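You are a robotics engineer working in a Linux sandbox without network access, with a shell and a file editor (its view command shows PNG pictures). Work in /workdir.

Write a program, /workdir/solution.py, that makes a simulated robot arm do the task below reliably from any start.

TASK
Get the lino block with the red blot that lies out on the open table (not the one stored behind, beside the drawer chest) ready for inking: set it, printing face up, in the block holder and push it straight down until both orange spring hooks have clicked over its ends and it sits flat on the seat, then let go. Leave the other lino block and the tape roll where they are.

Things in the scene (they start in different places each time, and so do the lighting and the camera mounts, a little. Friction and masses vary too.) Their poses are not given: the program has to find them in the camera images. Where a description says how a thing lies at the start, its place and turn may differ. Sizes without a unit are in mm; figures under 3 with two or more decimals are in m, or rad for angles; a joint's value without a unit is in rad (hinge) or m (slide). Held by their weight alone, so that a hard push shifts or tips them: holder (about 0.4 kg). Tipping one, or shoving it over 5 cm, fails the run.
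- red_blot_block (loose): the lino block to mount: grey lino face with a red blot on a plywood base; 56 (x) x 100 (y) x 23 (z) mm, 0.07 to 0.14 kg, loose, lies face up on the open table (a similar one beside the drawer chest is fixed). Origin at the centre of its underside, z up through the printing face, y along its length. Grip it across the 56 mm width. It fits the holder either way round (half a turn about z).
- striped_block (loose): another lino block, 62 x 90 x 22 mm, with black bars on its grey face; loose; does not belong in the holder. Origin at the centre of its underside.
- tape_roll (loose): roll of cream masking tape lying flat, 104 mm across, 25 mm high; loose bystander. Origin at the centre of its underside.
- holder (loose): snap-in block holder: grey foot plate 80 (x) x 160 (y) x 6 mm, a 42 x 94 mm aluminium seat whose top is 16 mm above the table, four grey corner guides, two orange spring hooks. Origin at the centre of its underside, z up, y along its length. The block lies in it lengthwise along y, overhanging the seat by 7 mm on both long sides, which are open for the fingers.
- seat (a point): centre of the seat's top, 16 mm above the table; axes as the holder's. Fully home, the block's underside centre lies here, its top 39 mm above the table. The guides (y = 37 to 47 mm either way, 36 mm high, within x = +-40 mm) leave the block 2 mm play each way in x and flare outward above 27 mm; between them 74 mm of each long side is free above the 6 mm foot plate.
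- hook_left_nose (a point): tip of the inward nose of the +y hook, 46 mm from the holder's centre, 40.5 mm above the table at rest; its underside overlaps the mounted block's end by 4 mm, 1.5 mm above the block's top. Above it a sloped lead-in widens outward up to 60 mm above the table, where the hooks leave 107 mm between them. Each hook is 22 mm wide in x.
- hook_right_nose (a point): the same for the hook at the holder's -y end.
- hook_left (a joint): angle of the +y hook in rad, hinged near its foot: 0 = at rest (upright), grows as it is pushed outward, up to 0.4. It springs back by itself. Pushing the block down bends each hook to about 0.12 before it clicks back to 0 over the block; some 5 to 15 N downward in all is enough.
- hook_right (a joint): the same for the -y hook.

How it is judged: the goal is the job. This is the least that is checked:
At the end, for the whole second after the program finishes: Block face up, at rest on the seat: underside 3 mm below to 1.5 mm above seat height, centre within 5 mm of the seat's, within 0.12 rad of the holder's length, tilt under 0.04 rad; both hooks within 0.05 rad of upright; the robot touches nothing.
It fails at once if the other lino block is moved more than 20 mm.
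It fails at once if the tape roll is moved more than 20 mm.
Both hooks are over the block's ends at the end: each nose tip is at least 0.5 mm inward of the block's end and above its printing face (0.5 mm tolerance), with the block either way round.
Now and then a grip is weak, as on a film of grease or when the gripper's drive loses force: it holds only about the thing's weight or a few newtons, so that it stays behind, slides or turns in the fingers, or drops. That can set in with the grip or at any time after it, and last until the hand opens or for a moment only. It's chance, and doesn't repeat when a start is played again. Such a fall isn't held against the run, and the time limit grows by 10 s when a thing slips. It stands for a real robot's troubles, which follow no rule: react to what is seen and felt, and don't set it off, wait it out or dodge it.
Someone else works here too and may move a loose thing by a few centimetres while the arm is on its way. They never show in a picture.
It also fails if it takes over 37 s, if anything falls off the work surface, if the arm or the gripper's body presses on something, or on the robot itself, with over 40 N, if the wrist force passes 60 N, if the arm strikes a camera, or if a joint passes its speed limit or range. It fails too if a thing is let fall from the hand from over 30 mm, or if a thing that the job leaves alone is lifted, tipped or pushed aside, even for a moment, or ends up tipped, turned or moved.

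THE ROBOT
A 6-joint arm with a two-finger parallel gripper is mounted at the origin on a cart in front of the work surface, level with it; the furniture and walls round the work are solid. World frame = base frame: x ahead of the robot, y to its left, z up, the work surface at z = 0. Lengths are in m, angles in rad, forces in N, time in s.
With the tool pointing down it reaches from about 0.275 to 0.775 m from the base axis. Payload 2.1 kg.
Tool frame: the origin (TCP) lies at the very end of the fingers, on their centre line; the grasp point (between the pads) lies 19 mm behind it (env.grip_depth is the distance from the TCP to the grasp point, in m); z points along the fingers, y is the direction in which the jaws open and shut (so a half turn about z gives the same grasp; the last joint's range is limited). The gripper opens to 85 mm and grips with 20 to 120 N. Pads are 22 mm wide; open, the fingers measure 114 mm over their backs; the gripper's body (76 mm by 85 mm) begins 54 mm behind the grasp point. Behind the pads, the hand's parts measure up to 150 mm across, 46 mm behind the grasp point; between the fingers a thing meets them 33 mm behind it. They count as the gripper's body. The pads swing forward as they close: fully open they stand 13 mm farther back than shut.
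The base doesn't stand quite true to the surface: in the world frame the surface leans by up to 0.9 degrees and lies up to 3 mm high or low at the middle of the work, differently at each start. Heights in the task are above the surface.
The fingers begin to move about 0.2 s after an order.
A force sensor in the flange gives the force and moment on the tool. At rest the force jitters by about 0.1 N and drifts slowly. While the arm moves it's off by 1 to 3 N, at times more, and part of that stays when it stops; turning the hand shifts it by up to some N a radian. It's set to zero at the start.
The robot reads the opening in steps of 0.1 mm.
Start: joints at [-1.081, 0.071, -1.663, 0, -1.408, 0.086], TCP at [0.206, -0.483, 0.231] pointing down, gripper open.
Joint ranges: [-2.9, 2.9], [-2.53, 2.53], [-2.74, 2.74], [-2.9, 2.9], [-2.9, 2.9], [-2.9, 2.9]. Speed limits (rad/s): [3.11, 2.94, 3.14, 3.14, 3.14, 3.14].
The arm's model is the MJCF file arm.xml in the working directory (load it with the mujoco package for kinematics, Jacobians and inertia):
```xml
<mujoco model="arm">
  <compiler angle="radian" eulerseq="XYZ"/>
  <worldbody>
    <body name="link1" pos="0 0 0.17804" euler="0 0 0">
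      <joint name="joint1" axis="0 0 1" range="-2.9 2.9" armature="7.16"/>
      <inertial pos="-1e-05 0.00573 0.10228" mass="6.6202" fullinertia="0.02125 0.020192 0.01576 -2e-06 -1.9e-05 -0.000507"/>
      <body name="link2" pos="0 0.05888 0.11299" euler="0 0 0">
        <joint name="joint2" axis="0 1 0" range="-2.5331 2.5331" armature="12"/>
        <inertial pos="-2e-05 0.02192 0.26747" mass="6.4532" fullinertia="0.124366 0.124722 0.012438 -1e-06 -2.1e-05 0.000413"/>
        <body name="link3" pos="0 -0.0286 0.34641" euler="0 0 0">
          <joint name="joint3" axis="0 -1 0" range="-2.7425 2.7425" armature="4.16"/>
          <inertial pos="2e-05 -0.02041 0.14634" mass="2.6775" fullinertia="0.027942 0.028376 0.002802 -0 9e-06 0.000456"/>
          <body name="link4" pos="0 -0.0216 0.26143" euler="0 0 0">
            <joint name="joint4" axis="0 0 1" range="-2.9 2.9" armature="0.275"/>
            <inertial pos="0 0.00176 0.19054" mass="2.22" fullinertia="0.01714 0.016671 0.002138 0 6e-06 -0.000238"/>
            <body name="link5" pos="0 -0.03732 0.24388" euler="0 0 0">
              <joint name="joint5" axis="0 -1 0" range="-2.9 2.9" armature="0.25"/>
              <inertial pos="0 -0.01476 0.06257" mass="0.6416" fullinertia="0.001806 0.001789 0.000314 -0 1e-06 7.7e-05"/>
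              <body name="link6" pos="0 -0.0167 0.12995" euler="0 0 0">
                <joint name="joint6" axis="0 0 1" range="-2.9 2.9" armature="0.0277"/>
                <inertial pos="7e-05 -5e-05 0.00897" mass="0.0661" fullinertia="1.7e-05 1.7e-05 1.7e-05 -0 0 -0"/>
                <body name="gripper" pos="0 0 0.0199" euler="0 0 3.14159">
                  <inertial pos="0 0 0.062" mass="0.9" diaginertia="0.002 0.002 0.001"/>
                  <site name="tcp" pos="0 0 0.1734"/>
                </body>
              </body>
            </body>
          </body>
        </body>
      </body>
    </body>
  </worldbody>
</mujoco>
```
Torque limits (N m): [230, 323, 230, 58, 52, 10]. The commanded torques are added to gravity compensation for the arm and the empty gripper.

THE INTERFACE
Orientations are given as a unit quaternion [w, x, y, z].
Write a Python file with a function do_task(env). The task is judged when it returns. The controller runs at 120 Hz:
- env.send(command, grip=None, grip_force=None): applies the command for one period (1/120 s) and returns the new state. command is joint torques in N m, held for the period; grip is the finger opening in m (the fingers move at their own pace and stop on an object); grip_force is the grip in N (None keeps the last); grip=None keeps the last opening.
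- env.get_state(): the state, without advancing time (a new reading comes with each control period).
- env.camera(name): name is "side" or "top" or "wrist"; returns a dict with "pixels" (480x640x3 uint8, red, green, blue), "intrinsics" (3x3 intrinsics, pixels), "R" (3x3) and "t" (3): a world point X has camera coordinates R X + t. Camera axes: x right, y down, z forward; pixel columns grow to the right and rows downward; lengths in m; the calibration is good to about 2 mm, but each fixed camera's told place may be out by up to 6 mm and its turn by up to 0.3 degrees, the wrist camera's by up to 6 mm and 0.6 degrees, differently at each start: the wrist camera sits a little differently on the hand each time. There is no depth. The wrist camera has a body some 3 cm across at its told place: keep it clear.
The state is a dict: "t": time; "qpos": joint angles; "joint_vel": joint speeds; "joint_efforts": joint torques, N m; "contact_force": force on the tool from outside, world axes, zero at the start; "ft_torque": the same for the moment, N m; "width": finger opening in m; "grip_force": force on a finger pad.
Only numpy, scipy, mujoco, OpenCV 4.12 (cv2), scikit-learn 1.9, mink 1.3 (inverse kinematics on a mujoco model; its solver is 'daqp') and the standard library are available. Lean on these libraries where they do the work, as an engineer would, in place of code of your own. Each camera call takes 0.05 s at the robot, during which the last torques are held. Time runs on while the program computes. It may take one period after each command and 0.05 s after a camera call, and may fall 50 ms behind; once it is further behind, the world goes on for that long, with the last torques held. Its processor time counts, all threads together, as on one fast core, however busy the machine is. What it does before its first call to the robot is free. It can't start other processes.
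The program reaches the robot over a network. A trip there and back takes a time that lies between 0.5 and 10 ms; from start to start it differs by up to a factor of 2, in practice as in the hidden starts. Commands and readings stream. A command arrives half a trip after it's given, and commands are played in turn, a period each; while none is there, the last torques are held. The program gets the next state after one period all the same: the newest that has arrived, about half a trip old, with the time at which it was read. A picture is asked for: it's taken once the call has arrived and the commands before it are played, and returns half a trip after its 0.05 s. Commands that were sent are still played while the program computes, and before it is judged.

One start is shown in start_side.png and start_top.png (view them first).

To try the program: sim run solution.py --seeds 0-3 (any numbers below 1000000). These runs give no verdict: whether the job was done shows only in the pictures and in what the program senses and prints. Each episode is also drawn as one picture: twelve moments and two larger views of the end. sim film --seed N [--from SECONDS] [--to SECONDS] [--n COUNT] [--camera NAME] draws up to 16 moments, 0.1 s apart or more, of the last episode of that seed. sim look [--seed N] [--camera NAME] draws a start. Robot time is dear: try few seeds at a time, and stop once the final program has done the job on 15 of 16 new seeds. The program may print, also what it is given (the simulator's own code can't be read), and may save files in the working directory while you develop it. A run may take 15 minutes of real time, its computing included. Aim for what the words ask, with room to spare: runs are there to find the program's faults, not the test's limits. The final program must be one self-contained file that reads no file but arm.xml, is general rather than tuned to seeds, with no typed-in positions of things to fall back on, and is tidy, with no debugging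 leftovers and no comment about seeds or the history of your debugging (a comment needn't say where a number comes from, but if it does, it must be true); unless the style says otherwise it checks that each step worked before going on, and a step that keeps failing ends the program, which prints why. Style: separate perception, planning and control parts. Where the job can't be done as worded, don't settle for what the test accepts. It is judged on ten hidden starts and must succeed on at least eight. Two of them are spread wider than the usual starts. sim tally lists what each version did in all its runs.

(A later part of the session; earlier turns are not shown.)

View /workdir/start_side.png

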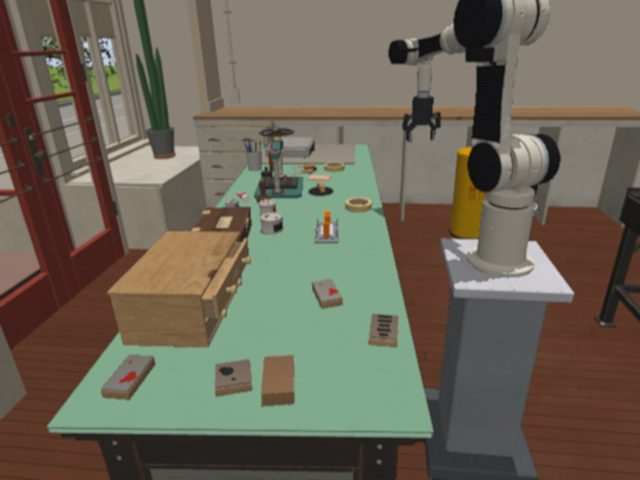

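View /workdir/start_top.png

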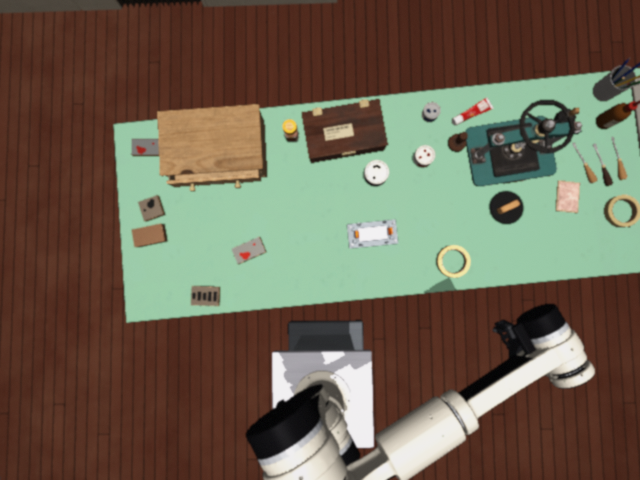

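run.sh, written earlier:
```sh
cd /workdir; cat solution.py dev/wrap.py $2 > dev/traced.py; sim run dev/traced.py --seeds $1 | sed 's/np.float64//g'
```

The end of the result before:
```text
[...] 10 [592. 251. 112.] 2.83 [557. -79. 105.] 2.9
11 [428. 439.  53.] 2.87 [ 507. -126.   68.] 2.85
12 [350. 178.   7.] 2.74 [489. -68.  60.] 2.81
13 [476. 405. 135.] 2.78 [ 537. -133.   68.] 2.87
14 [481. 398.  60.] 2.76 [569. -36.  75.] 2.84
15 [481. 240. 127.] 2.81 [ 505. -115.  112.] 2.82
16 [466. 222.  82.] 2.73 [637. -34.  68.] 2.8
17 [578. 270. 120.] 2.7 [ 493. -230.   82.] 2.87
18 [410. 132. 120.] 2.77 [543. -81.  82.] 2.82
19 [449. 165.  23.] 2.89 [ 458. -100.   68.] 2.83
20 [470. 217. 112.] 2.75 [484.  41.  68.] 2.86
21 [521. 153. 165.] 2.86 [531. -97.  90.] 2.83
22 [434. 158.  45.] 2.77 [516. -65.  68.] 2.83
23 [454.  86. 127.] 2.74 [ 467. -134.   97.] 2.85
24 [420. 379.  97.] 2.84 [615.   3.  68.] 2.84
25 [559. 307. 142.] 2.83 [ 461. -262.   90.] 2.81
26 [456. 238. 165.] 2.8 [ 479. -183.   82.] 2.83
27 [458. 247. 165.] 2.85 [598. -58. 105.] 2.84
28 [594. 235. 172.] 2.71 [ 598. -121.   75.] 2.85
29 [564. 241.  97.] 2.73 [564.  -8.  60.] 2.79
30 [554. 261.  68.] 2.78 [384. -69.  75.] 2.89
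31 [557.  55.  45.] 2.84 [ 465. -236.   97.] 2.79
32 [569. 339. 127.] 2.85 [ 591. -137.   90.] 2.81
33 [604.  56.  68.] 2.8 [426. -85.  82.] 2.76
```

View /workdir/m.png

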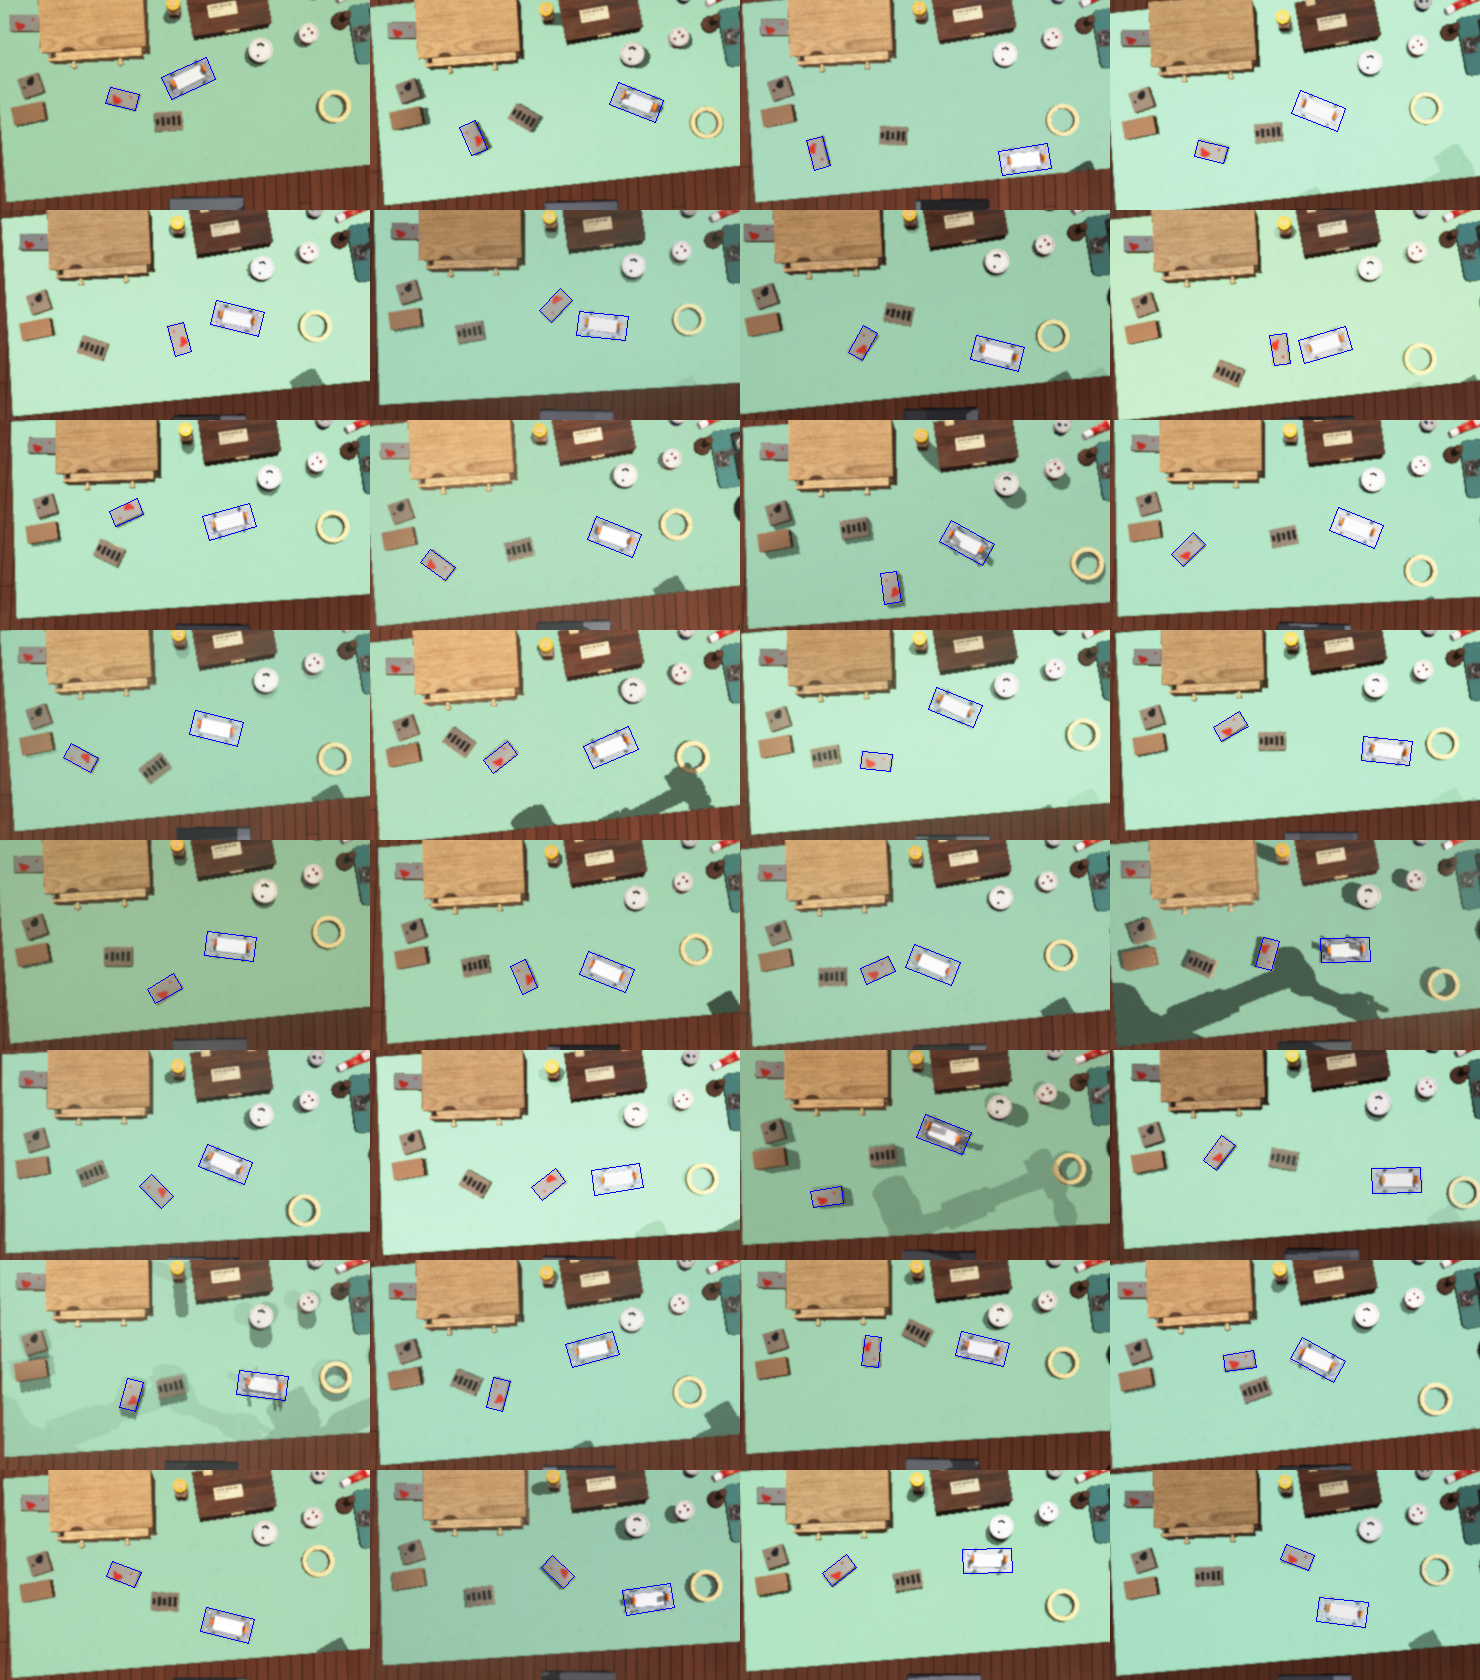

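```bash
cd /workdir; PYTHONPATH=dev python - <<'E'
from ed import edit
s=open('solution.py').read()
old=s[s.index("def hook_reach"):s.index("def covered_share")]
edit([
("WIN, BW = 5, 0.5\n",""),("first + WIN","first + 4"),("BW * self.blot","self.blot"),
("score > 1.8 else","score > 2.0 else"),
("distance_transform_edt, map_coordinates","binary_closing, distance_transform_edt, map_coordinates"),
(old,'''def hook_reach(view, holder):
    """How far out from the holder's centre the top of each hook stands; nan if unseen."""
    cell, half, inner = 0.00025, 300, 170
    flat = view.rectify(view.vivid & ~view.red, holder @ shift(z=HOOK_TOP_Z), half, cell)
    strip = flat[half - 28:half + 29].mean(axis=0) > 0.5
    reach = []
    for outward in (strip[half + inner:], strip[half - inner::-1]):
        ends = np.flatnonzero(np.diff(binary_closing(outward, np.ones(13)).astype(int)) < 0)
        reach.append((inner + ends[0]) * cell if len(ends) else np.nan)
    return np.array(reach)


'''),
('''    def settle(self, block):
        """Snap a measured pose to the table if it lies flat there."""
        flat = self.laid_flat(block)
        return flat if close_to(flat, block, 0.003, 0.05) else block
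''','''    def settle(self, view, block):
        """Snap a measured pose to the table if, as far as the view can tell, it lies flat."""
        flat = self.laid_flat(block)
        doubt = ((view.camera[2, 3] - block[2, 3]) / 0.16) ** 1.5
        return flat if close_to(flat, block, 0.003 * doubt, 0.045 * doubt) else block
'''),
("""settle(block)
        self.view_error""","""settle(view, block)
        self.view_error"""),
("""settle(block)
        found""","""settle(view, block)
        found"""),
("abs(x) < 0.010 and","abs(x) < 0.008 and"),
("""    return close_to(same_end(holder, block) @ shift(z=SEAT_Z), block, 0.005, 0.08)""",
'''    """Whether the block is about level at the seat's height, which is below the hooks' noses."""
    return close_to(same_end(holder, block) @ shift(z=SEAT_Z), block, 0.008, 0.13)'''),
("OPENING = 0.070\n","OPENING = 0.070\nRELEASE_OPENING = 0.065\n"),
("""        self.held = None
        self.arm.set_opening(OPENING)
""","""        self.held = None
        if self.arm.width < RELEASE_OPENING:
            self.arm.set_opening(RELEASE_OPENING)
        else:
            self.arm.set_opening(min(self.arm.width + 0.006, 0.085))
"""),
("""            raise StepFailed("the fingers didn't close across the block")
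""","""            raise StepFailed("the fingers didn't close across the block")
        if self.arm.state["grip_force"] < GRIP_FORCE / 4:
            raise StepFailed("the grip has no force")
"""),
("""        origin = same_end(self.scene.laid_flat(self.block), self.arm.tool)
        picked = self.arm.tool
""","""        picked, below = self.arm.tool, self.scene.laid_flat(self.block)
        if self.scene.lies_flat(self.block):
            self.parking = self.block
"""),
("lower_end_height(self.block, origin)","lower_end_height(self.block, below)"),
("""        start, goal = self.arm.tool, limit_tilt(self.tool_for(self.holder, CARRY_Z + 0.005))
        bulge = plan_detour(start[:3, 3], goal[:3, 3], self.low_clearance)
        duration = 0.6 + 1.8 * np.linalg.norm(goal[:3, 3] - start[:3, 3])
        self.carry_to(goal, duration, bulge)
        if not self.line_up():
            self.carry_to(shift(z=0.03) @ self.arm.tool, 0.4)
            self.carry_to(shift(z=0.02) @ start, duration, bulge)
            self.set_down(origin)
""","""        self.carry_over(self.holder, HOVER_Z)
        if not self.line_up():
            parking = self.facing(self.parking)
            self.carry_to(shift(z=0.03) @ self.arm.tool, 0.4)
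            self.carry_over(parking, HOVER_Z + 0.02)
            self.set_down(parking)
"""),
("""    def carry(self):
""","""    def carry_over(self, place, height):
        start, goal = self.arm.tool[:3, 3], limit_tilt(self.tool_for(place, height))
        self.carry_to(goal, 0.6 + 2.2 * np.linalg.norm(goal[:3, 3] - start),
                      plan_detour(start, goal[:3, 3], self.low_clearance))

    def carry(self):
"""),
("self.tool_for(self.holder, CARRY_Z + 0.005)","self.tool_for(self.holder, HOVER_Z)"),
("CARRY_Z - lower","HOVER_Z - lower"),
("CARRY_Z = 0.072 ","HOVER_Z = 0.076 "),
("if close_to(block, self.scene.laid_flat(block), 0.001, 0.01):","if self.scene.lies_flat(block):"),
("""    def survey(self, shape):""","""    def lies_flat(self, frame):
        return close_to(frame, self.laid_flat(frame), 0.001, 0.01)

    def survey(self, shape):"""),
("""                self.block, self.scene.blot = block, Blot(view, block)
""","""                self.block = self.parking = block
                self.scene.blot = Blot(view, block)
"""),
("""        self.hooks_at_rest = None
""","""        self.parking = None         # where the block last lay flat on the table
        self.just_pressed = False
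        self.hooks_at_rest = None
"""),
("""        if engaged and lower_end_height(self.block, self.holder) < SEAT_Z + 0.005:
            self.press()
""","""        low = engaged and lower_end_height(self.block, self.holder) < SEAT_Z + 0.005
        if self.just_pressed and on_seat(self.block, self.holder):
            raise GiveUp("the block is pressed home, but a hook isn't seen to spring back")
        self.just_pressed = low and not self.just_pressed
        if self.just_pressed:
            self.press()
"""),
("if lower_to(NOSE_Z - 0.004, 0.04):","if lower_to(min(NOSE_Z - 0.004, relative(self.holder, self.block)[2, 3]), 0.04):"),
])
E
python - <<'E'
import sys; sys.path.insert(0,'dev')
from off3 import *
for n in (1,3,4,5,6):
    P,S,V,h,b=load(n); v=V(len(P)-1); print(hook_reach(V(3),h)*1e3,hook_reach(v,S.laid_flat(S.locate(v,HOLDER_SHAPE,h)[0]))*1e3,P[6]['s']['grip_force'])
E
mk(){ cat > dev/f_$1.py <<E
_st=[0]
def _FAULT(j,s,g,f):
    if _st[0]==0 and j.held is not None and j.arm.opening==0.03:
        p=relative(j.holder,j.arm.tool)[:3,3]; d=np.hypot(*p[:2])
        if $2: _st[0]=1; print('FAULT',s['t'],p.round(3))
    if _st[0]==1:
        if g>0.06: _st[0]=2
        else:
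            _st.append(0)
            if len(_st)<$4: return $3,20.
    return g,f
E
}
mk a "d<0.22" 0.06 25; mk b "d<0.14" 0.06 25; mk c "d<0.085" 0.06 25; mk d "d<0.005 and p[2]<0.075" 0.0568 9999
bash dev/run.sh 6 dev/f_d.py; bash dev/run.sh 2 dev/f_b.py
```

```text
[57.25 57.5 ] [57.5 57.5] 61.31360650062561
[57.75 57.5 ] [57.75 57.25] 61.0257625579834
[57.25 57.25] [57.   57.25] 60.586498975753784
[57.5  56.75] [57.25 57.  ] 61.105849742889404
[57.  57.5] [57.5 57.5] 7.433417737483978
seed 6: ran (21.32 s, 1.57 s of it while the program computed)
  peaks (forces smoothed over 0.04 s; joint_speed as a share of its limit): {'wrist_N': 22.23, 'joint_speed': 0.7}
  printed:
    4.4 study_holder None ([528.2, -89.8, 1.3, -97.0, -0.1, -0.6], ([-2.2, -1.9, 5.0, 0.3, 0.1, -0.0], [2.4, 0.3, 1.0]), (57.2))
    5.4 study_block None ([589.2, 64.2, 0.9, -41.8, -0.6, -0.3], ([-2.3, -1.6, 5.1, 0.3, 0.1, 0.0], [2.6, 0.2, 1.2]))
    8.1 grasp None ([0.1, -0.5, -0.4, 0.1, -0.0, -0.0], 0.05382)
    8.6 check_grip 0.0 [0.2, -0.5, -0.2, 0.1, -0.6, 1.2]
    10.3 check_grip 0.0 [0.1, -0.4, -0.2, 0.1, -0.6, 1.1]
    10.3 line_up True [528.2, -89.9, 1.2, -97.1, -0.1, -0.7]
    FAULT 10.7167 [0.    0.001 0.075]
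    11.8 check_grip 0.010937680049054932 [0.6, -0.7, 9.1, 0.1, 1.3, 0.7]
    11.8 insert EXC StepFailed('the block slid in the fingers against the hooks')
    13.4 inspect False ([1.3, -0.8, 46.5, 0.1, 2.4, -1.3], [528.4, -89.7, 1.2, -97.1, -0.1, -0.7], array([60.5, 59.8]))
    Not mounted at 13.4 s: the block slid in the fingers against the hooks.
    16.1 grasp None ([0.2, -0.7, -3.1, 0.1, -0.0, 0.1], 0.053682)
    16.6 check_grip 0.0 [0.1, -0.8, -3.0, 0.2, -0.1, 0.1]
    18.2 check_grip 0.0 [-0.1, -0.9, -3.1, 0.2, -0.5, -0.4]
    18.2 insert None [-0.0, 0.2, 16.5, 0.0, -0.0, 0.0]
    19.8 inspect True ([-3.0, 1.0, 14.4, 0.1, -1.7, 2.1], [528.1, -91.9, 1.2, -97.0, -0.1, -0.7], array([57.2, 57.2]))
    Done: the block sits on the seat and both hooks have sprung back over it.
    data/r7.pkl
seed 6 drawn, picture: /workdir/pics/film_10_6.png
1 run
seed 2: ran (25.75 s, 1.79 s of it while the program computed)
  peaks (forces smoothed over 0.04 s; joint_speed as a share of its limit): {'wrist_N': 20.17, 'joint_speed': 0.71}; upsets: ['red_blot_block was moved 19 mm at 5.3 s']
  printed:
    4.2 study_holder None ([564.9, -201.7, -3.5, 66.3, 0.6, 0.3], ([-1.7, -4.8, -0.1, 0.1, -0.3, -0.0], [-1.4, 1.2, 0.2]), (57.2))
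    6.0 study_block None ([478.7, 329.8, 1.3, 27.3, 0.1, 0.5], ([-1.9, -4.8, -0.2, 0.1, -0.3, -0.0], [-1.8, 0.9, 0.2]))
    8.7 grasp None ([0.1, 0.6, -0.4, -0.1, -0.0, 0.0], 0.053958)
    9.3 check_grip 0.0 [-0.2, 0.5, -0.1, -0.1, -0.3, 0.2]
    FAULT 11.1917 [-0.059 -0.126  0.076]
    13.5 inspect False ([-10.5, -19.5, 28.8, 30.4, -13.7, 5.2], [565.5, -202.0, -3.6, -114.3, -0.4, -0.3], array([57.5, 57. ]))
    Not mounted at 13.5 s: the block dropped on the way.
    17.6 grasp None ([0.1, 0.5, -2.8, -0.0, 0.3, 0.3], 0.05382)
    18.1 check_grip 0.0 [0.1, 0.6, -2.7, -0.0, 0.0, 0.5]
    19.5 check_grip 0.0 [0.2, 0.5, -2.7, 0.0, 0.1, 0.5]
    19.5 line_up True [565.7, -202.3, -3.6, -114.3, -0.4, -0.3]
    21.0 check_grip 0.0 [0.2, 0.6, -2.7, 0.0, 0.1, 0.4]
    22.6 check_grip 0.0 [-0.0, 0.5, -2.8, -0.0, -0.3, 0.4]
    22.6 insert None [-0.1, 0.1, 16.0, -0.0, -0.0, -0.0]
    24.1 inspect True ([-3.2, -0.2, 13.6, 0.2, -1.9, 0.4], [564.5, -204.4, -3.6, -114.2, -0.4, -0.3], array([57.5, 57.2]))
    Done: the block sits on the seat and both hooks have sprung back over it.
    data/r8.pkl
seed 2 drawn, picture: /workdir/pics/film_11_2.png
1 run
```

```bash
cd /workdir; python - <<'E'
import sys; sys.path.insert(0,'dev')
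from off3 import *
from plot import plot
for n in (1,3,4,7,8):
    P,S,V,h,b=load(n)
    for i in (-4,-3,-2):
        v=V(i); B=S.track_block(v,M.tool(P[i]['s']['qpos'])@POINT_DOWN); v.hide_block(B); r=S.locate(v,HOLDER_SHAPE,h)
        print(n,i,None if r is None else (f(relative(same_end(S.laid_flat(r[0]),M.tool(P[i]['s']['qpos'])),B))[:3],np.bincount(r[1].sides)))
z=lambda p,a,b,c,d:cv2.resize(p['pixels'][a:b,c:d,::-1],(900,600),interpolation=cv2.INTER_CUBIC)
cv2.imwrite('m.png',np.vstack([np.hstack([z(P[-3],100,280,190,460),z(P[-2],100,280,190,460)]),np.hstack([z(P[1],130,290,205,445),z(P[8],60,340,110,530)])]))
L=np.array(pickle.load(open('data/r8.pkl','rb'))['log']); L=L[(L[:,0]>19.6)&(L[:,0]<23)]
plot(L[:,0],[('z',[min(.04,M.tool(q)[2,3]) for q in L[:,1:7]]),('F',np.clip(L[:,13:16],-10,10))],'p.png')
cv2.imwrite('m.png',np.vstack([cv2.imread('m.png'),cv2.imread('p.png')]))
E
```

View /workdir/m.png

```text
1 -4 (array([-0.9 ,  0.27, 77.05]), array([ 0, 23, 12, 12]))
1 -3 (array([ 0.15, -0.06, 36.98]), array([ 0, 23, 10, 10]))
1 -2 (array([ 0.97,  0.1 , 16.86]), array([ 0, 22,  9, 12]))
3 -4 (array([ 0.06, -0.93, 78.04]), array([ 0, 23, 11, 12]))
3 -3 (array([-0.6 , -0.16, 37.28]), array([ 0, 23, 10, 11]))
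3 -2 (array([-2.57, -0.45, 16.41]), array([ 0, 23, 10, 19]))
4 -4 (array([-0.51, -1.01, 76.68]), array([23,  0, 12, 12]))
4 -3 (array([ 0.02, -0.1 , 36.1 ]), array([23,  0, 11, 10]))
4 -2 (array([-1.71, -0.55, 15.62]), array([23,  0, 19, 10]))
7 -4 (array([ 0.61, -0.67, 45.48]), array([ 0, 23, 10, 10]))
7 -3 (array([-0.59,  0.34, 36.35]), array([ 0, 23, 10, 11]))
7 -2 (array([-2.81,  0.13, 16.55]), array([ 0, 23, 10, 21]))
8 -4 (array([-0.12, -0.21, 75.96]), array([ 0, 23, 12, 12]))
8 -3 (array([ 0.11,  0.05, 36.7 ]), array([ 0, 23, 10, 11]))
8 -2 (array([-2.85, -0.13, 15.93]), array([ 0, 23, 11, 20]))
```

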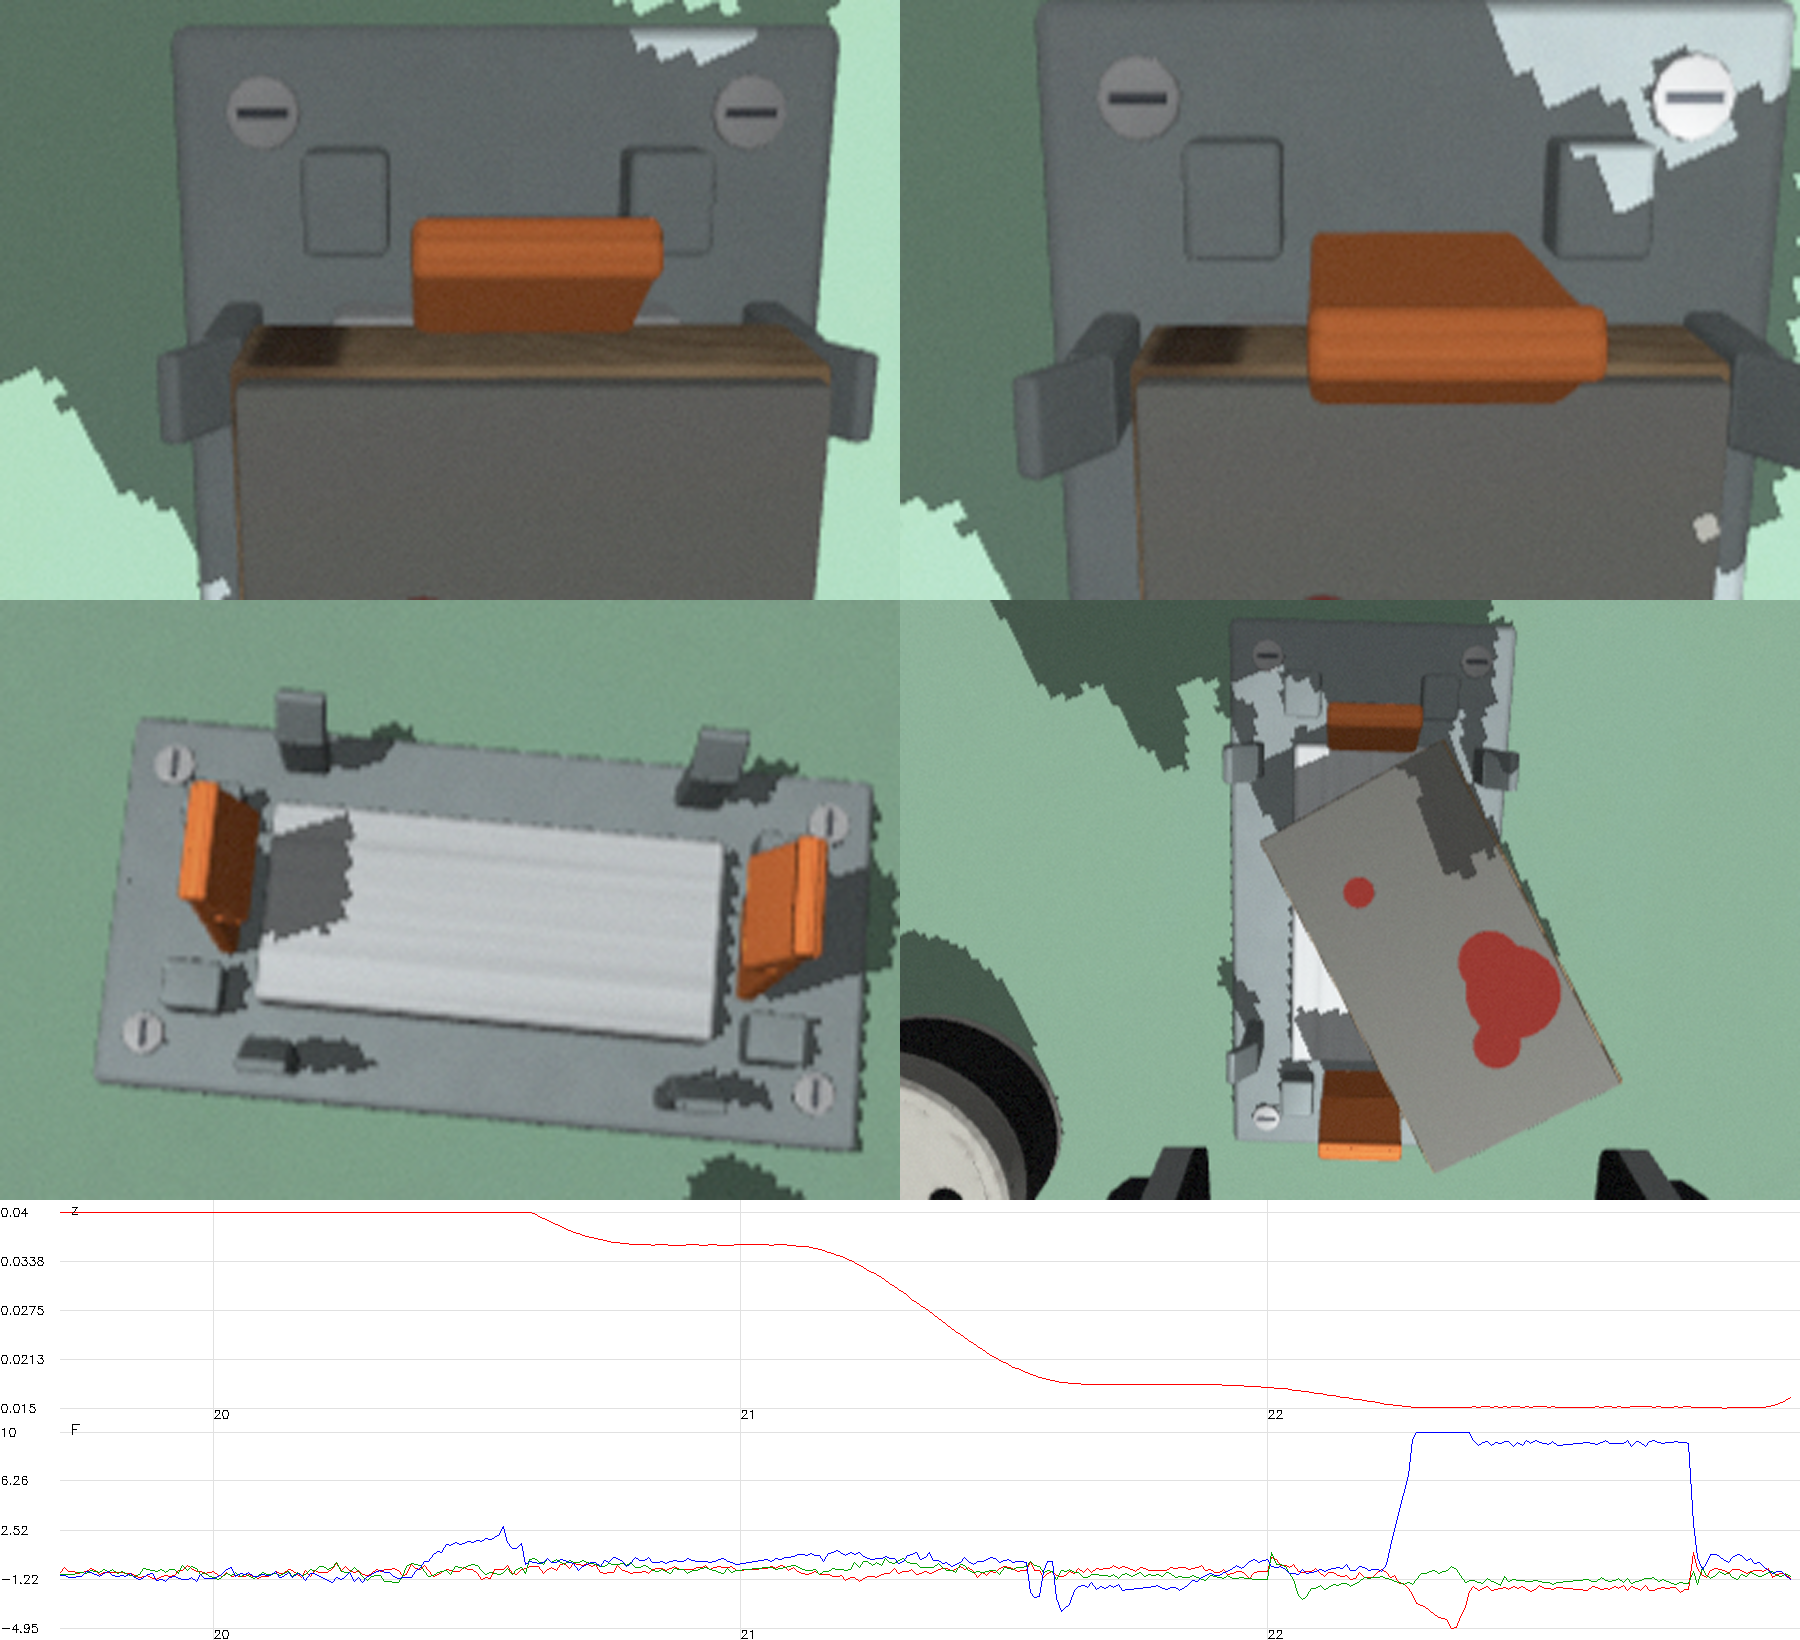

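```bash
cd /workdir; PYTHONPATH=dev python - <<'E'
from ed import edit
s=open('solution.py').read()
ins=s[s.index("    def insert(self):"):s.index("    def press(self):")]
tail=s[s.index("        bend = hook_reach(view, self.holder)"):s.index("    def run(self):")]
edit([
(ins,'''    def insert(self):
        """Push the held block down through the hooks until the seat stops it, and centre it."""
        self.holder = same_end(self.holder, self.arm.tool)
        blocked = self.arm.force_guard(SEAT_FORCE)

        def move_to(height, speed):
            goal = self.tool_for(self.holder, height)
            seconds = 0.2 + np.linalg.norm(goal[:3, 3] - self.arm.tool[:3, 3]) / speed
            return self.arm.move(goal, seconds, lambda: blocked() or self.arm.lost_grip())

        if move_to(min(NOSE_Z - 0.004, relative(self.holder, self.block)[2, 3]), 0.04):
            if self.check_grip(self.look()) > 0.005:
                raise StepFailed("the block slid in the fingers against the hooks")
            move_to(SEAT_Z - 0.004, 0.015)
        for corrections_left in (2, 1, 0):
            view = self.look()
            self.check_grip(view)
            self.see_holder(view)
            if not on_seat(self.block, self.holder):
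                raise StepFailed("the block stopped short of the seat")
            offset, _, height = relative(self.holder, self.block)[:3, 3]
            if abs(offset) < 0.001 or not corrections_left:
                return
            # The hook that clicks last drags the loose holder along and shortens one overlap.
            self.arm.move(shift(z=0.0008) @ self.arm.tool, 0.25)
            move_to(height + 0.0008, 0.01)
            move_to(height - 0.003, 0.01)

'''),
(tail,'''        bend = hook_reach(view, self.holder) - self.hooks_at_rest
        self.latched = on_seat(self.block, self.holder) and np.all(np.abs(bend) < 0.0018)
        return self.latched and abs(relative(self.holder, self.block)[0, 3]) < 0.0025

    def attempt(self):
        """Take the block from wherever it was last seen to the seat."""
        if self.latched and self.arm.state["t"] > LAST_CENTRING_TIME:
            raise GiveUp("the block is under both hooks, but there is no time left to centre it")
        if self.just_pressed and not self.latched and on_seat(self.block, self.holder):
            raise GiveUp("the block is pressed home, but a hook isn't seen to spring back")
        engaged = between_hooks(self.block, self.holder)
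        low = engaged and lower_end_height(self.block, self.holder) < SEAT_Z + 0.005
        self.just_pressed = low and not self.latched and not self.just_pressed
        if self.just_pressed:
            self.press()
            return
        self.grasp()
        if not engaged:
            self.carry()
        self.insert()

'''),
("True if it sits on the seat with both hooks sprung back","True if it sits centred on the seat under both hooks"),
("self.just_pressed = False","self.just_pressed = self.latched = False"),
("LAST_ATTEMPT_TIME = 42.0\n","LAST_ATTEMPT_TIME = 42.0\nLAST_CENTRING_TIME = 28.0\n"),
("SEAT_FORCE = 24.0","SEAT_FORCE = 20.0"),
])
E
bash dev/run.sh 23,31; bash dev/run.sh 16,26 dev/f_a.py;  bash dev/run.sh 12,20 dev/f_c.py
```

```text
seed 23: ran (18.93 s, 1.82 s of it while the program computed)
  peaks (forces smoothed over 0.04 s; joint_speed as a share of its limit): {'wrist_N': 14.88, 'joint_speed': 0.7}; upsets: ['red_blot_block was moved 27 mm at 5.7 s']
  printed:
    5.0 study_holder None ([630.7, -4.6, 2.3, 67.6, -0.3, 0.0], ([-1.0, -3.0, 5.7, 0.5, -0.4, -0.1], [2.8, -0.4, 0.2]), (57.2))
    6.4 study_block None ([435.7, 382.3, -2.1, 98.3, -0.6, -0.0], ([-1.4, -2.8, 5.7, 0.6, -0.3, -0.0], [1.7, -1.0, -0.2]))
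    9.7 grasp None ([-0.2, 0.6, -0.4, -0.2, 0.0, 0.0], 0.053958)
    10.2 check_grip 0.0 [-0.3, 0.7, -0.2, -0.1, -0.5, 0.7]
    12.6 check_grip 0.0 [-0.3, 0.5, -0.3, -0.1, -0.6, 0.4]
    12.6 line_up True [630.6, -4.4, 2.2, 67.7, -0.5, -0.3]
    14.1 check_grip 0.0 [-0.6, 0.4, -0.4, -0.2, -0.6, 0.4]
    15.7 check_grip 0.0 [-0.4, 0.3, -0.4, -0.2, -0.3, -0.1]
    15.7 insert None [-0.6, -0.3, 15.8, -0.0, -0.0, 0.0]
    17.4 inspect True ([-1.0, -0.9, 14.5, 0.3, -1.6, -1.0], [630.7, -4.1, 2.2, 67.7, -0.5, -0.3], array([57.2, 57.2]))
    Done: the block sits on the seat and both hooks have sprung back over it.
    data/r10.pkl
seed 31: stopped at 10.26 s: the arm or the gripper's body pressed on something with over 40 N (gripper body on blade_chest_c7) (10.26 s, 1.16 s of it while the program computed)
  peaks (forces smoothed over 0.04 s; joint_speed as a share of its limit): {'wrist_N': 42.98, 'joint_speed': 0.69}; upsets: ['red_blot_block was moved 18 mm at 5.1 s']
  printed:
    4.3 study_holder None ([615.1, -145.3, 2.0, -91.9, -0.4, 0.4], ([-4.8, 0.2, 1.6, -0.4, -0.4, -0.1], [1.2, 0.6, -0.7]), (57.2))
    5.7 study_block None ([581.2, 362.4, 3.7, -50.6, 0.1, 0.4], ([-4.8, 0.8, 1.8, -0.3, -0.4, -0.1], [0.9, 0.4, -0.6]))
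    8.4 grasp None ([0.4, 0.1, -0.4, 0.1, 0.0, -0.0], 0.05382)
    8.9 check_grip 0.0 [0.5, -0.0, -0.2, 0.0, -0.5, 0.4]
    data/r9.pkl
seed 23 drawn, picture: /workdir/pics/film_13_23.png
seed 31 drawn, picture: /workdir/pics/film_13_31.png
2 run
seed 16: ran (26.42 s, 1.78 s of it while the program computed)
  peaks (forces smoothed over 0.04 s; joint_speed as a share of its limit): {'wrist_N': 18.59, 'joint_speed': 0.69}; upsets: ['red_blot_block was moved 20 mm at 4.8 s']
  printed:
    4.0 study_holder None ([509.9, -226.5, 3.3, -98.9, 0.4, -0.4], ([0.5, -4.2, 3.0, 0.3, -0.2, -0.0], [2.9, -0.5, 0.7]), (57.4))
    5.5 study_block None ([611.8, 290.0, -0.8, -56.8, -0.0, -0.6], ([0.6, -3.9, 3.1, 0.4, -0.3, -0.1], [2.9, -0.6, 0.9]))
    8.2 grasp None ([0.1, -0.2, -0.4, -0.0, 0.0, -0.0], 0.05382)
    8.7 check_grip 0.0 [0.3, -0.2, 0.1, -0.1, -0.2, 0.3]
    FAULT 10.25 [-0.21   0.059  0.077]
    12.6 inspect False ([-60.2, 87.5, -0.0, 48.5, -0.0, -0.0], [509.5, -226.7, 3.2, -98.7, 0.4, -0.5], array([57.2, 57. ]))
    Not mounted at 12.6 s: the block dropped on the way.
    16.6 grasp None ([0.1, -0.2, -3.0, -0.0, 0.0, -0.1], 0.053682)
    17.2 check_grip 0.0 [-0.0, -0.3, -3.2, -0.0, 0.1, -0.2]
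    18.7 check_grip 0.0 [0.1, -0.2, -3.1, -0.0, 0.1, -0.2]
    18.7 line_up True [509.6, -226.8, 3.2, -98.7, 0.4, -0.5]
    20.2 check_grip 0.0 [-0.2, -0.3, -3.4, -0.1, -0.1, -0.2]
    21.8 check_grip 0.0 [-0.3, -0.4, -3.4, -0.1, -0.3, -0.4]
    23.1 check_grip 0.0 [-0.2, -0.4, -3.3, -0.1, -0.2, -0.4]
    23.1 insert None [-0.0, 0.2, 16.4, 0.1, 0.0, -0.0]
    24.8 inspect True ([-0.6, 0.9, 14.3, -0.1, -1.5, 1.7], [509.1, -229.2, 3.2, -98.6, 0.4, -0.5], array([57. , 57.2]))
    Done: the block sits on the seat and both hooks have sprung back over it.
    data/r11.pkl
seed 26: ran (37.57 s, 1.78 s of it while the program computed)
  peaks (forces smoothed over 0.04 s; joint_speed as a share of its limit): {'wrist_N': 13.05, 'joint_speed': 0.69}
  printed:
    4.2 study_holder None ([627.5, -59.2, -3.2, -78.2, 0.2, -0.7], ([-0.5, -5.1, 1.5, 0.4, 0.5, 0.0], [-1.1, -0.6, 1.1]), (57.2))
    5.5 study_block None ([482.2, 251.8, -4.9, -14.9, -0.4, -0.7], ([-0.5, -4.5, 1.8, 0.6, 0.5, 0.0], [-1.6, -0.9, 0.9]))
    8.1 grasp None ([0.2, -0.0, -0.4, -0.0, -0.0, -0.0], 0.05382)
    8.7 check_grip 0.0 [0.0, -0.0, 0.0, -0.1, -0.2, 0.4]
    FAULT 9.875 [-0.213 -0.051  0.075]
    12.2 inspect False ([-132.2, -30.7, 0.0, 41.9, 0.0, 0.0], [629.7, -62.4, -3.4, -78.0, 0.4, -0.6], array([57.5, 57. ]))
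    Not mounted at 12.2 s: the block dropped on the way.
    16.0 grasp EXC StepFailed("the block doesn't stay in place")
    17.5 inspect False ([-131.3, -30.4, 0.0, 41.7, -0.0, 0.0], [628.9, -62.7, -3.4, -78.0, 0.4, -0.6], array([ nan, 62.2]))
    Not mounted at 17.5 s: the block doesn't stay in place.
    20.6 grasp EXC StepFailed("the block doesn't stay in place")
    22.1 inspect False ([-131.3, -30.4, 0.0, 41.7, -0.0, -0.0], [628.9, -62.6, -3.4, -78.0, 0.4, -0.6], array([ nan, 62.2]))
    Not mounted at 22.1 s: the block doesn't stay in place.
    25.3 grasp EXC StepFailed("the block doesn't stay in place")
    26.8 inspect False ([-131.3, -30.3, 0.0, 41.7, -0.0, -0.0], [628.9, -62.7, -3.4, -78.0, 0.4, -0.6], array([ nan, 62.2]))
    Not mounted at 26.8 s: the block doesn't stay in place.
    29.9 grasp EXC StepFailed("the block doesn't stay in place")
    31.4 inspect False ([-131.4, -30.2, -0.0, 41.7, -0.0, -0.0], [628.9, -62.6, -3.4, -77.9, 0.4, -0.6], array([ nan, 62.2]))
    Not mounted at 31.4 s: the block doesn't stay in place.
    34.6 grasp EXC StepFailed("the block doesn't stay in place")
    36.1 inspect False ([-131.3, -30.3, -0.0, 41.8, -0.0, 0.0], [628.9, -62.6, -3.4, -78.0, 0.4, -0.6], array([ nan, 62.2]))
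    Not mounted at 36.1 s: the block doesn't stay in place.
    Stopped: 6 attempts failed; the block doesn't stay in place.
    data/r12.pkl
seed 16 drawn, picture: /workdir/pics/film_15_16.png
seed 26 drawn, picture: /workdir/pics/film_15_26.png
2 run
seed 12: ran (28.19 s, 2.17 s of it while the program computed)
  peaks (forces smoothed over 0.04 s; joint_speed as a share of its limit): {'wrist_N': 29.01, 'joint_speed': 0.69}
  printed:
    4.5 study_holder None ([564.5, -138.7, 2.0, 71.5, -0.2, -0.1], ([-0.1, -0.6, 5.1, -0.1, 0.1, -0.0], [1.5, -0.4, 0.0]), (57.2))
    6.0 study_block None ([475.2, 415.0, -3.0, 134.7, -0.5, 0.2], ([-0.3, -0.4, 5.0, 0.0, 0.1, 0.0], [0.1, -0.8, -0.4]))
    8.8 grasp None ([0.0, -0.2, -0.4, -0.0, -0.0, 0.0], 0.05382)
    9.3 check_grip 0.0 [0.0, 0.1, -0.4, -0.0, -1.1, 1.1]
    FAULT 11.3833 [0.038 0.075 0.076]
    13.7 inspect False ([1.5, 0.2, 31.2, 0.4, 17.2, 0.3], [564.5, -138.9, 1.9, 71.4, -0.4, -0.4], array([59.5, 58.2]))
    Not mounted at 13.7 s: the block dropped on the way.
    17.6 press None 
    19.3 inspect False ([-3.1, -0.0, 13.8, 0.1, -1.8, 0.8], [564.5, -138.9, 1.9, 71.4, -0.4, -0.4], array([57.2, 57. ]))
    Not mounted at 19.3 s: the block isn't flat on the seat under both hooks.
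    22.8 grasp None ([-0.2, -0.4, -3.4, -0.1, -0.2, 0.3], 0.053682)
    23.2 check_grip 0.0 [-0.2, -0.4, -3.3, -0.1, -0.8, 0.5]
    23.6 check_grip 0.0 [-0.2, -0.3, -3.3, -0.1, -0.7, 0.7]
    24.9 check_grip 0.0 [-0.3, -0.4, -3.3, -0.1, -0.9, 0.5]
    24.9 insert None [0.2, 0.2, 15.8, -0.1, 0.0, 0.1]
    26.6 inspect True ([0.0, 1.0, 13.8, 0.1, -1.8, 1.4], [564.5, -138.9, 1.9, 71.4, -0.4, -0.4], array([57.5, 57. ]))
    Done: the block sits on the seat and both hooks have sprung back over it.
    data/r14.pkl
seed 20: ran (20.37 s, 1.57 s of it while the program computed)
  peaks (forces smoothed over 0.04 s; joint_speed as a share of its limit): {'wrist_N': 16.95, 'joint_speed': 0.7}; upsets: ['red_blot_block was moved 26 mm at 3.8 s']
  printed:
    4.1 study_holder None ([549.1, -108.7, 1.3, -88.7, 0.3, -0.1], ([-1.1, -1.1, 3.2, 0.4, 0.3, 0.1], [1.0, -0.5, 0.2]), (57.2))
    5.3 study_block None ([519.5, 160.7, -1.8, -13.4, 0.2, -0.6], ([-0.9, -0.4, 3.5, 0.6, 0.2, 0.1], [-0.2, -1.1, -0.1]))
    8.1 grasp None ([0.1, -0.3, -0.4, -0.2, -0.0, 0.0], 0.05382)
    8.7 check_grip 0.0 [-0.0, -0.3, -0.3, -0.2, -0.4, 0.3]
    FAULT 9.975 [-0.082 -0.007  0.076]
    10.6 check_grip EXC StepFailed('the block slipped out of the fingers')
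    10.6 line_up EXC StepFailed('the block slipped out of the fingers')
    12.3 inspect False ([-11.0, -2.8, 39.8, -0.4, -25.6, -3.4], [549.2, -108.7, 1.1, -88.6, 0.6, 0.0], array([57.5,  nan]))
    Not mounted at 12.3 s: the block slipped out of the fingers.
    17.0 press None 
    18.8 inspect True ([0.3, 0.2, 14.6, -0.0, -3.2, -0.2], [549.1, -108.8, 1.1, -88.6, 0.6, 0.0], array([57.5, 57.2]))
    Done: the block sits on the seat and both hooks have sprung back over it.
    data/r13.pkl
seed 12 drawn, picture: /workdir/pics/film_17_12.png
seed 20 drawn, picture: /workdir/pics/film_17_20.png
2 run
```

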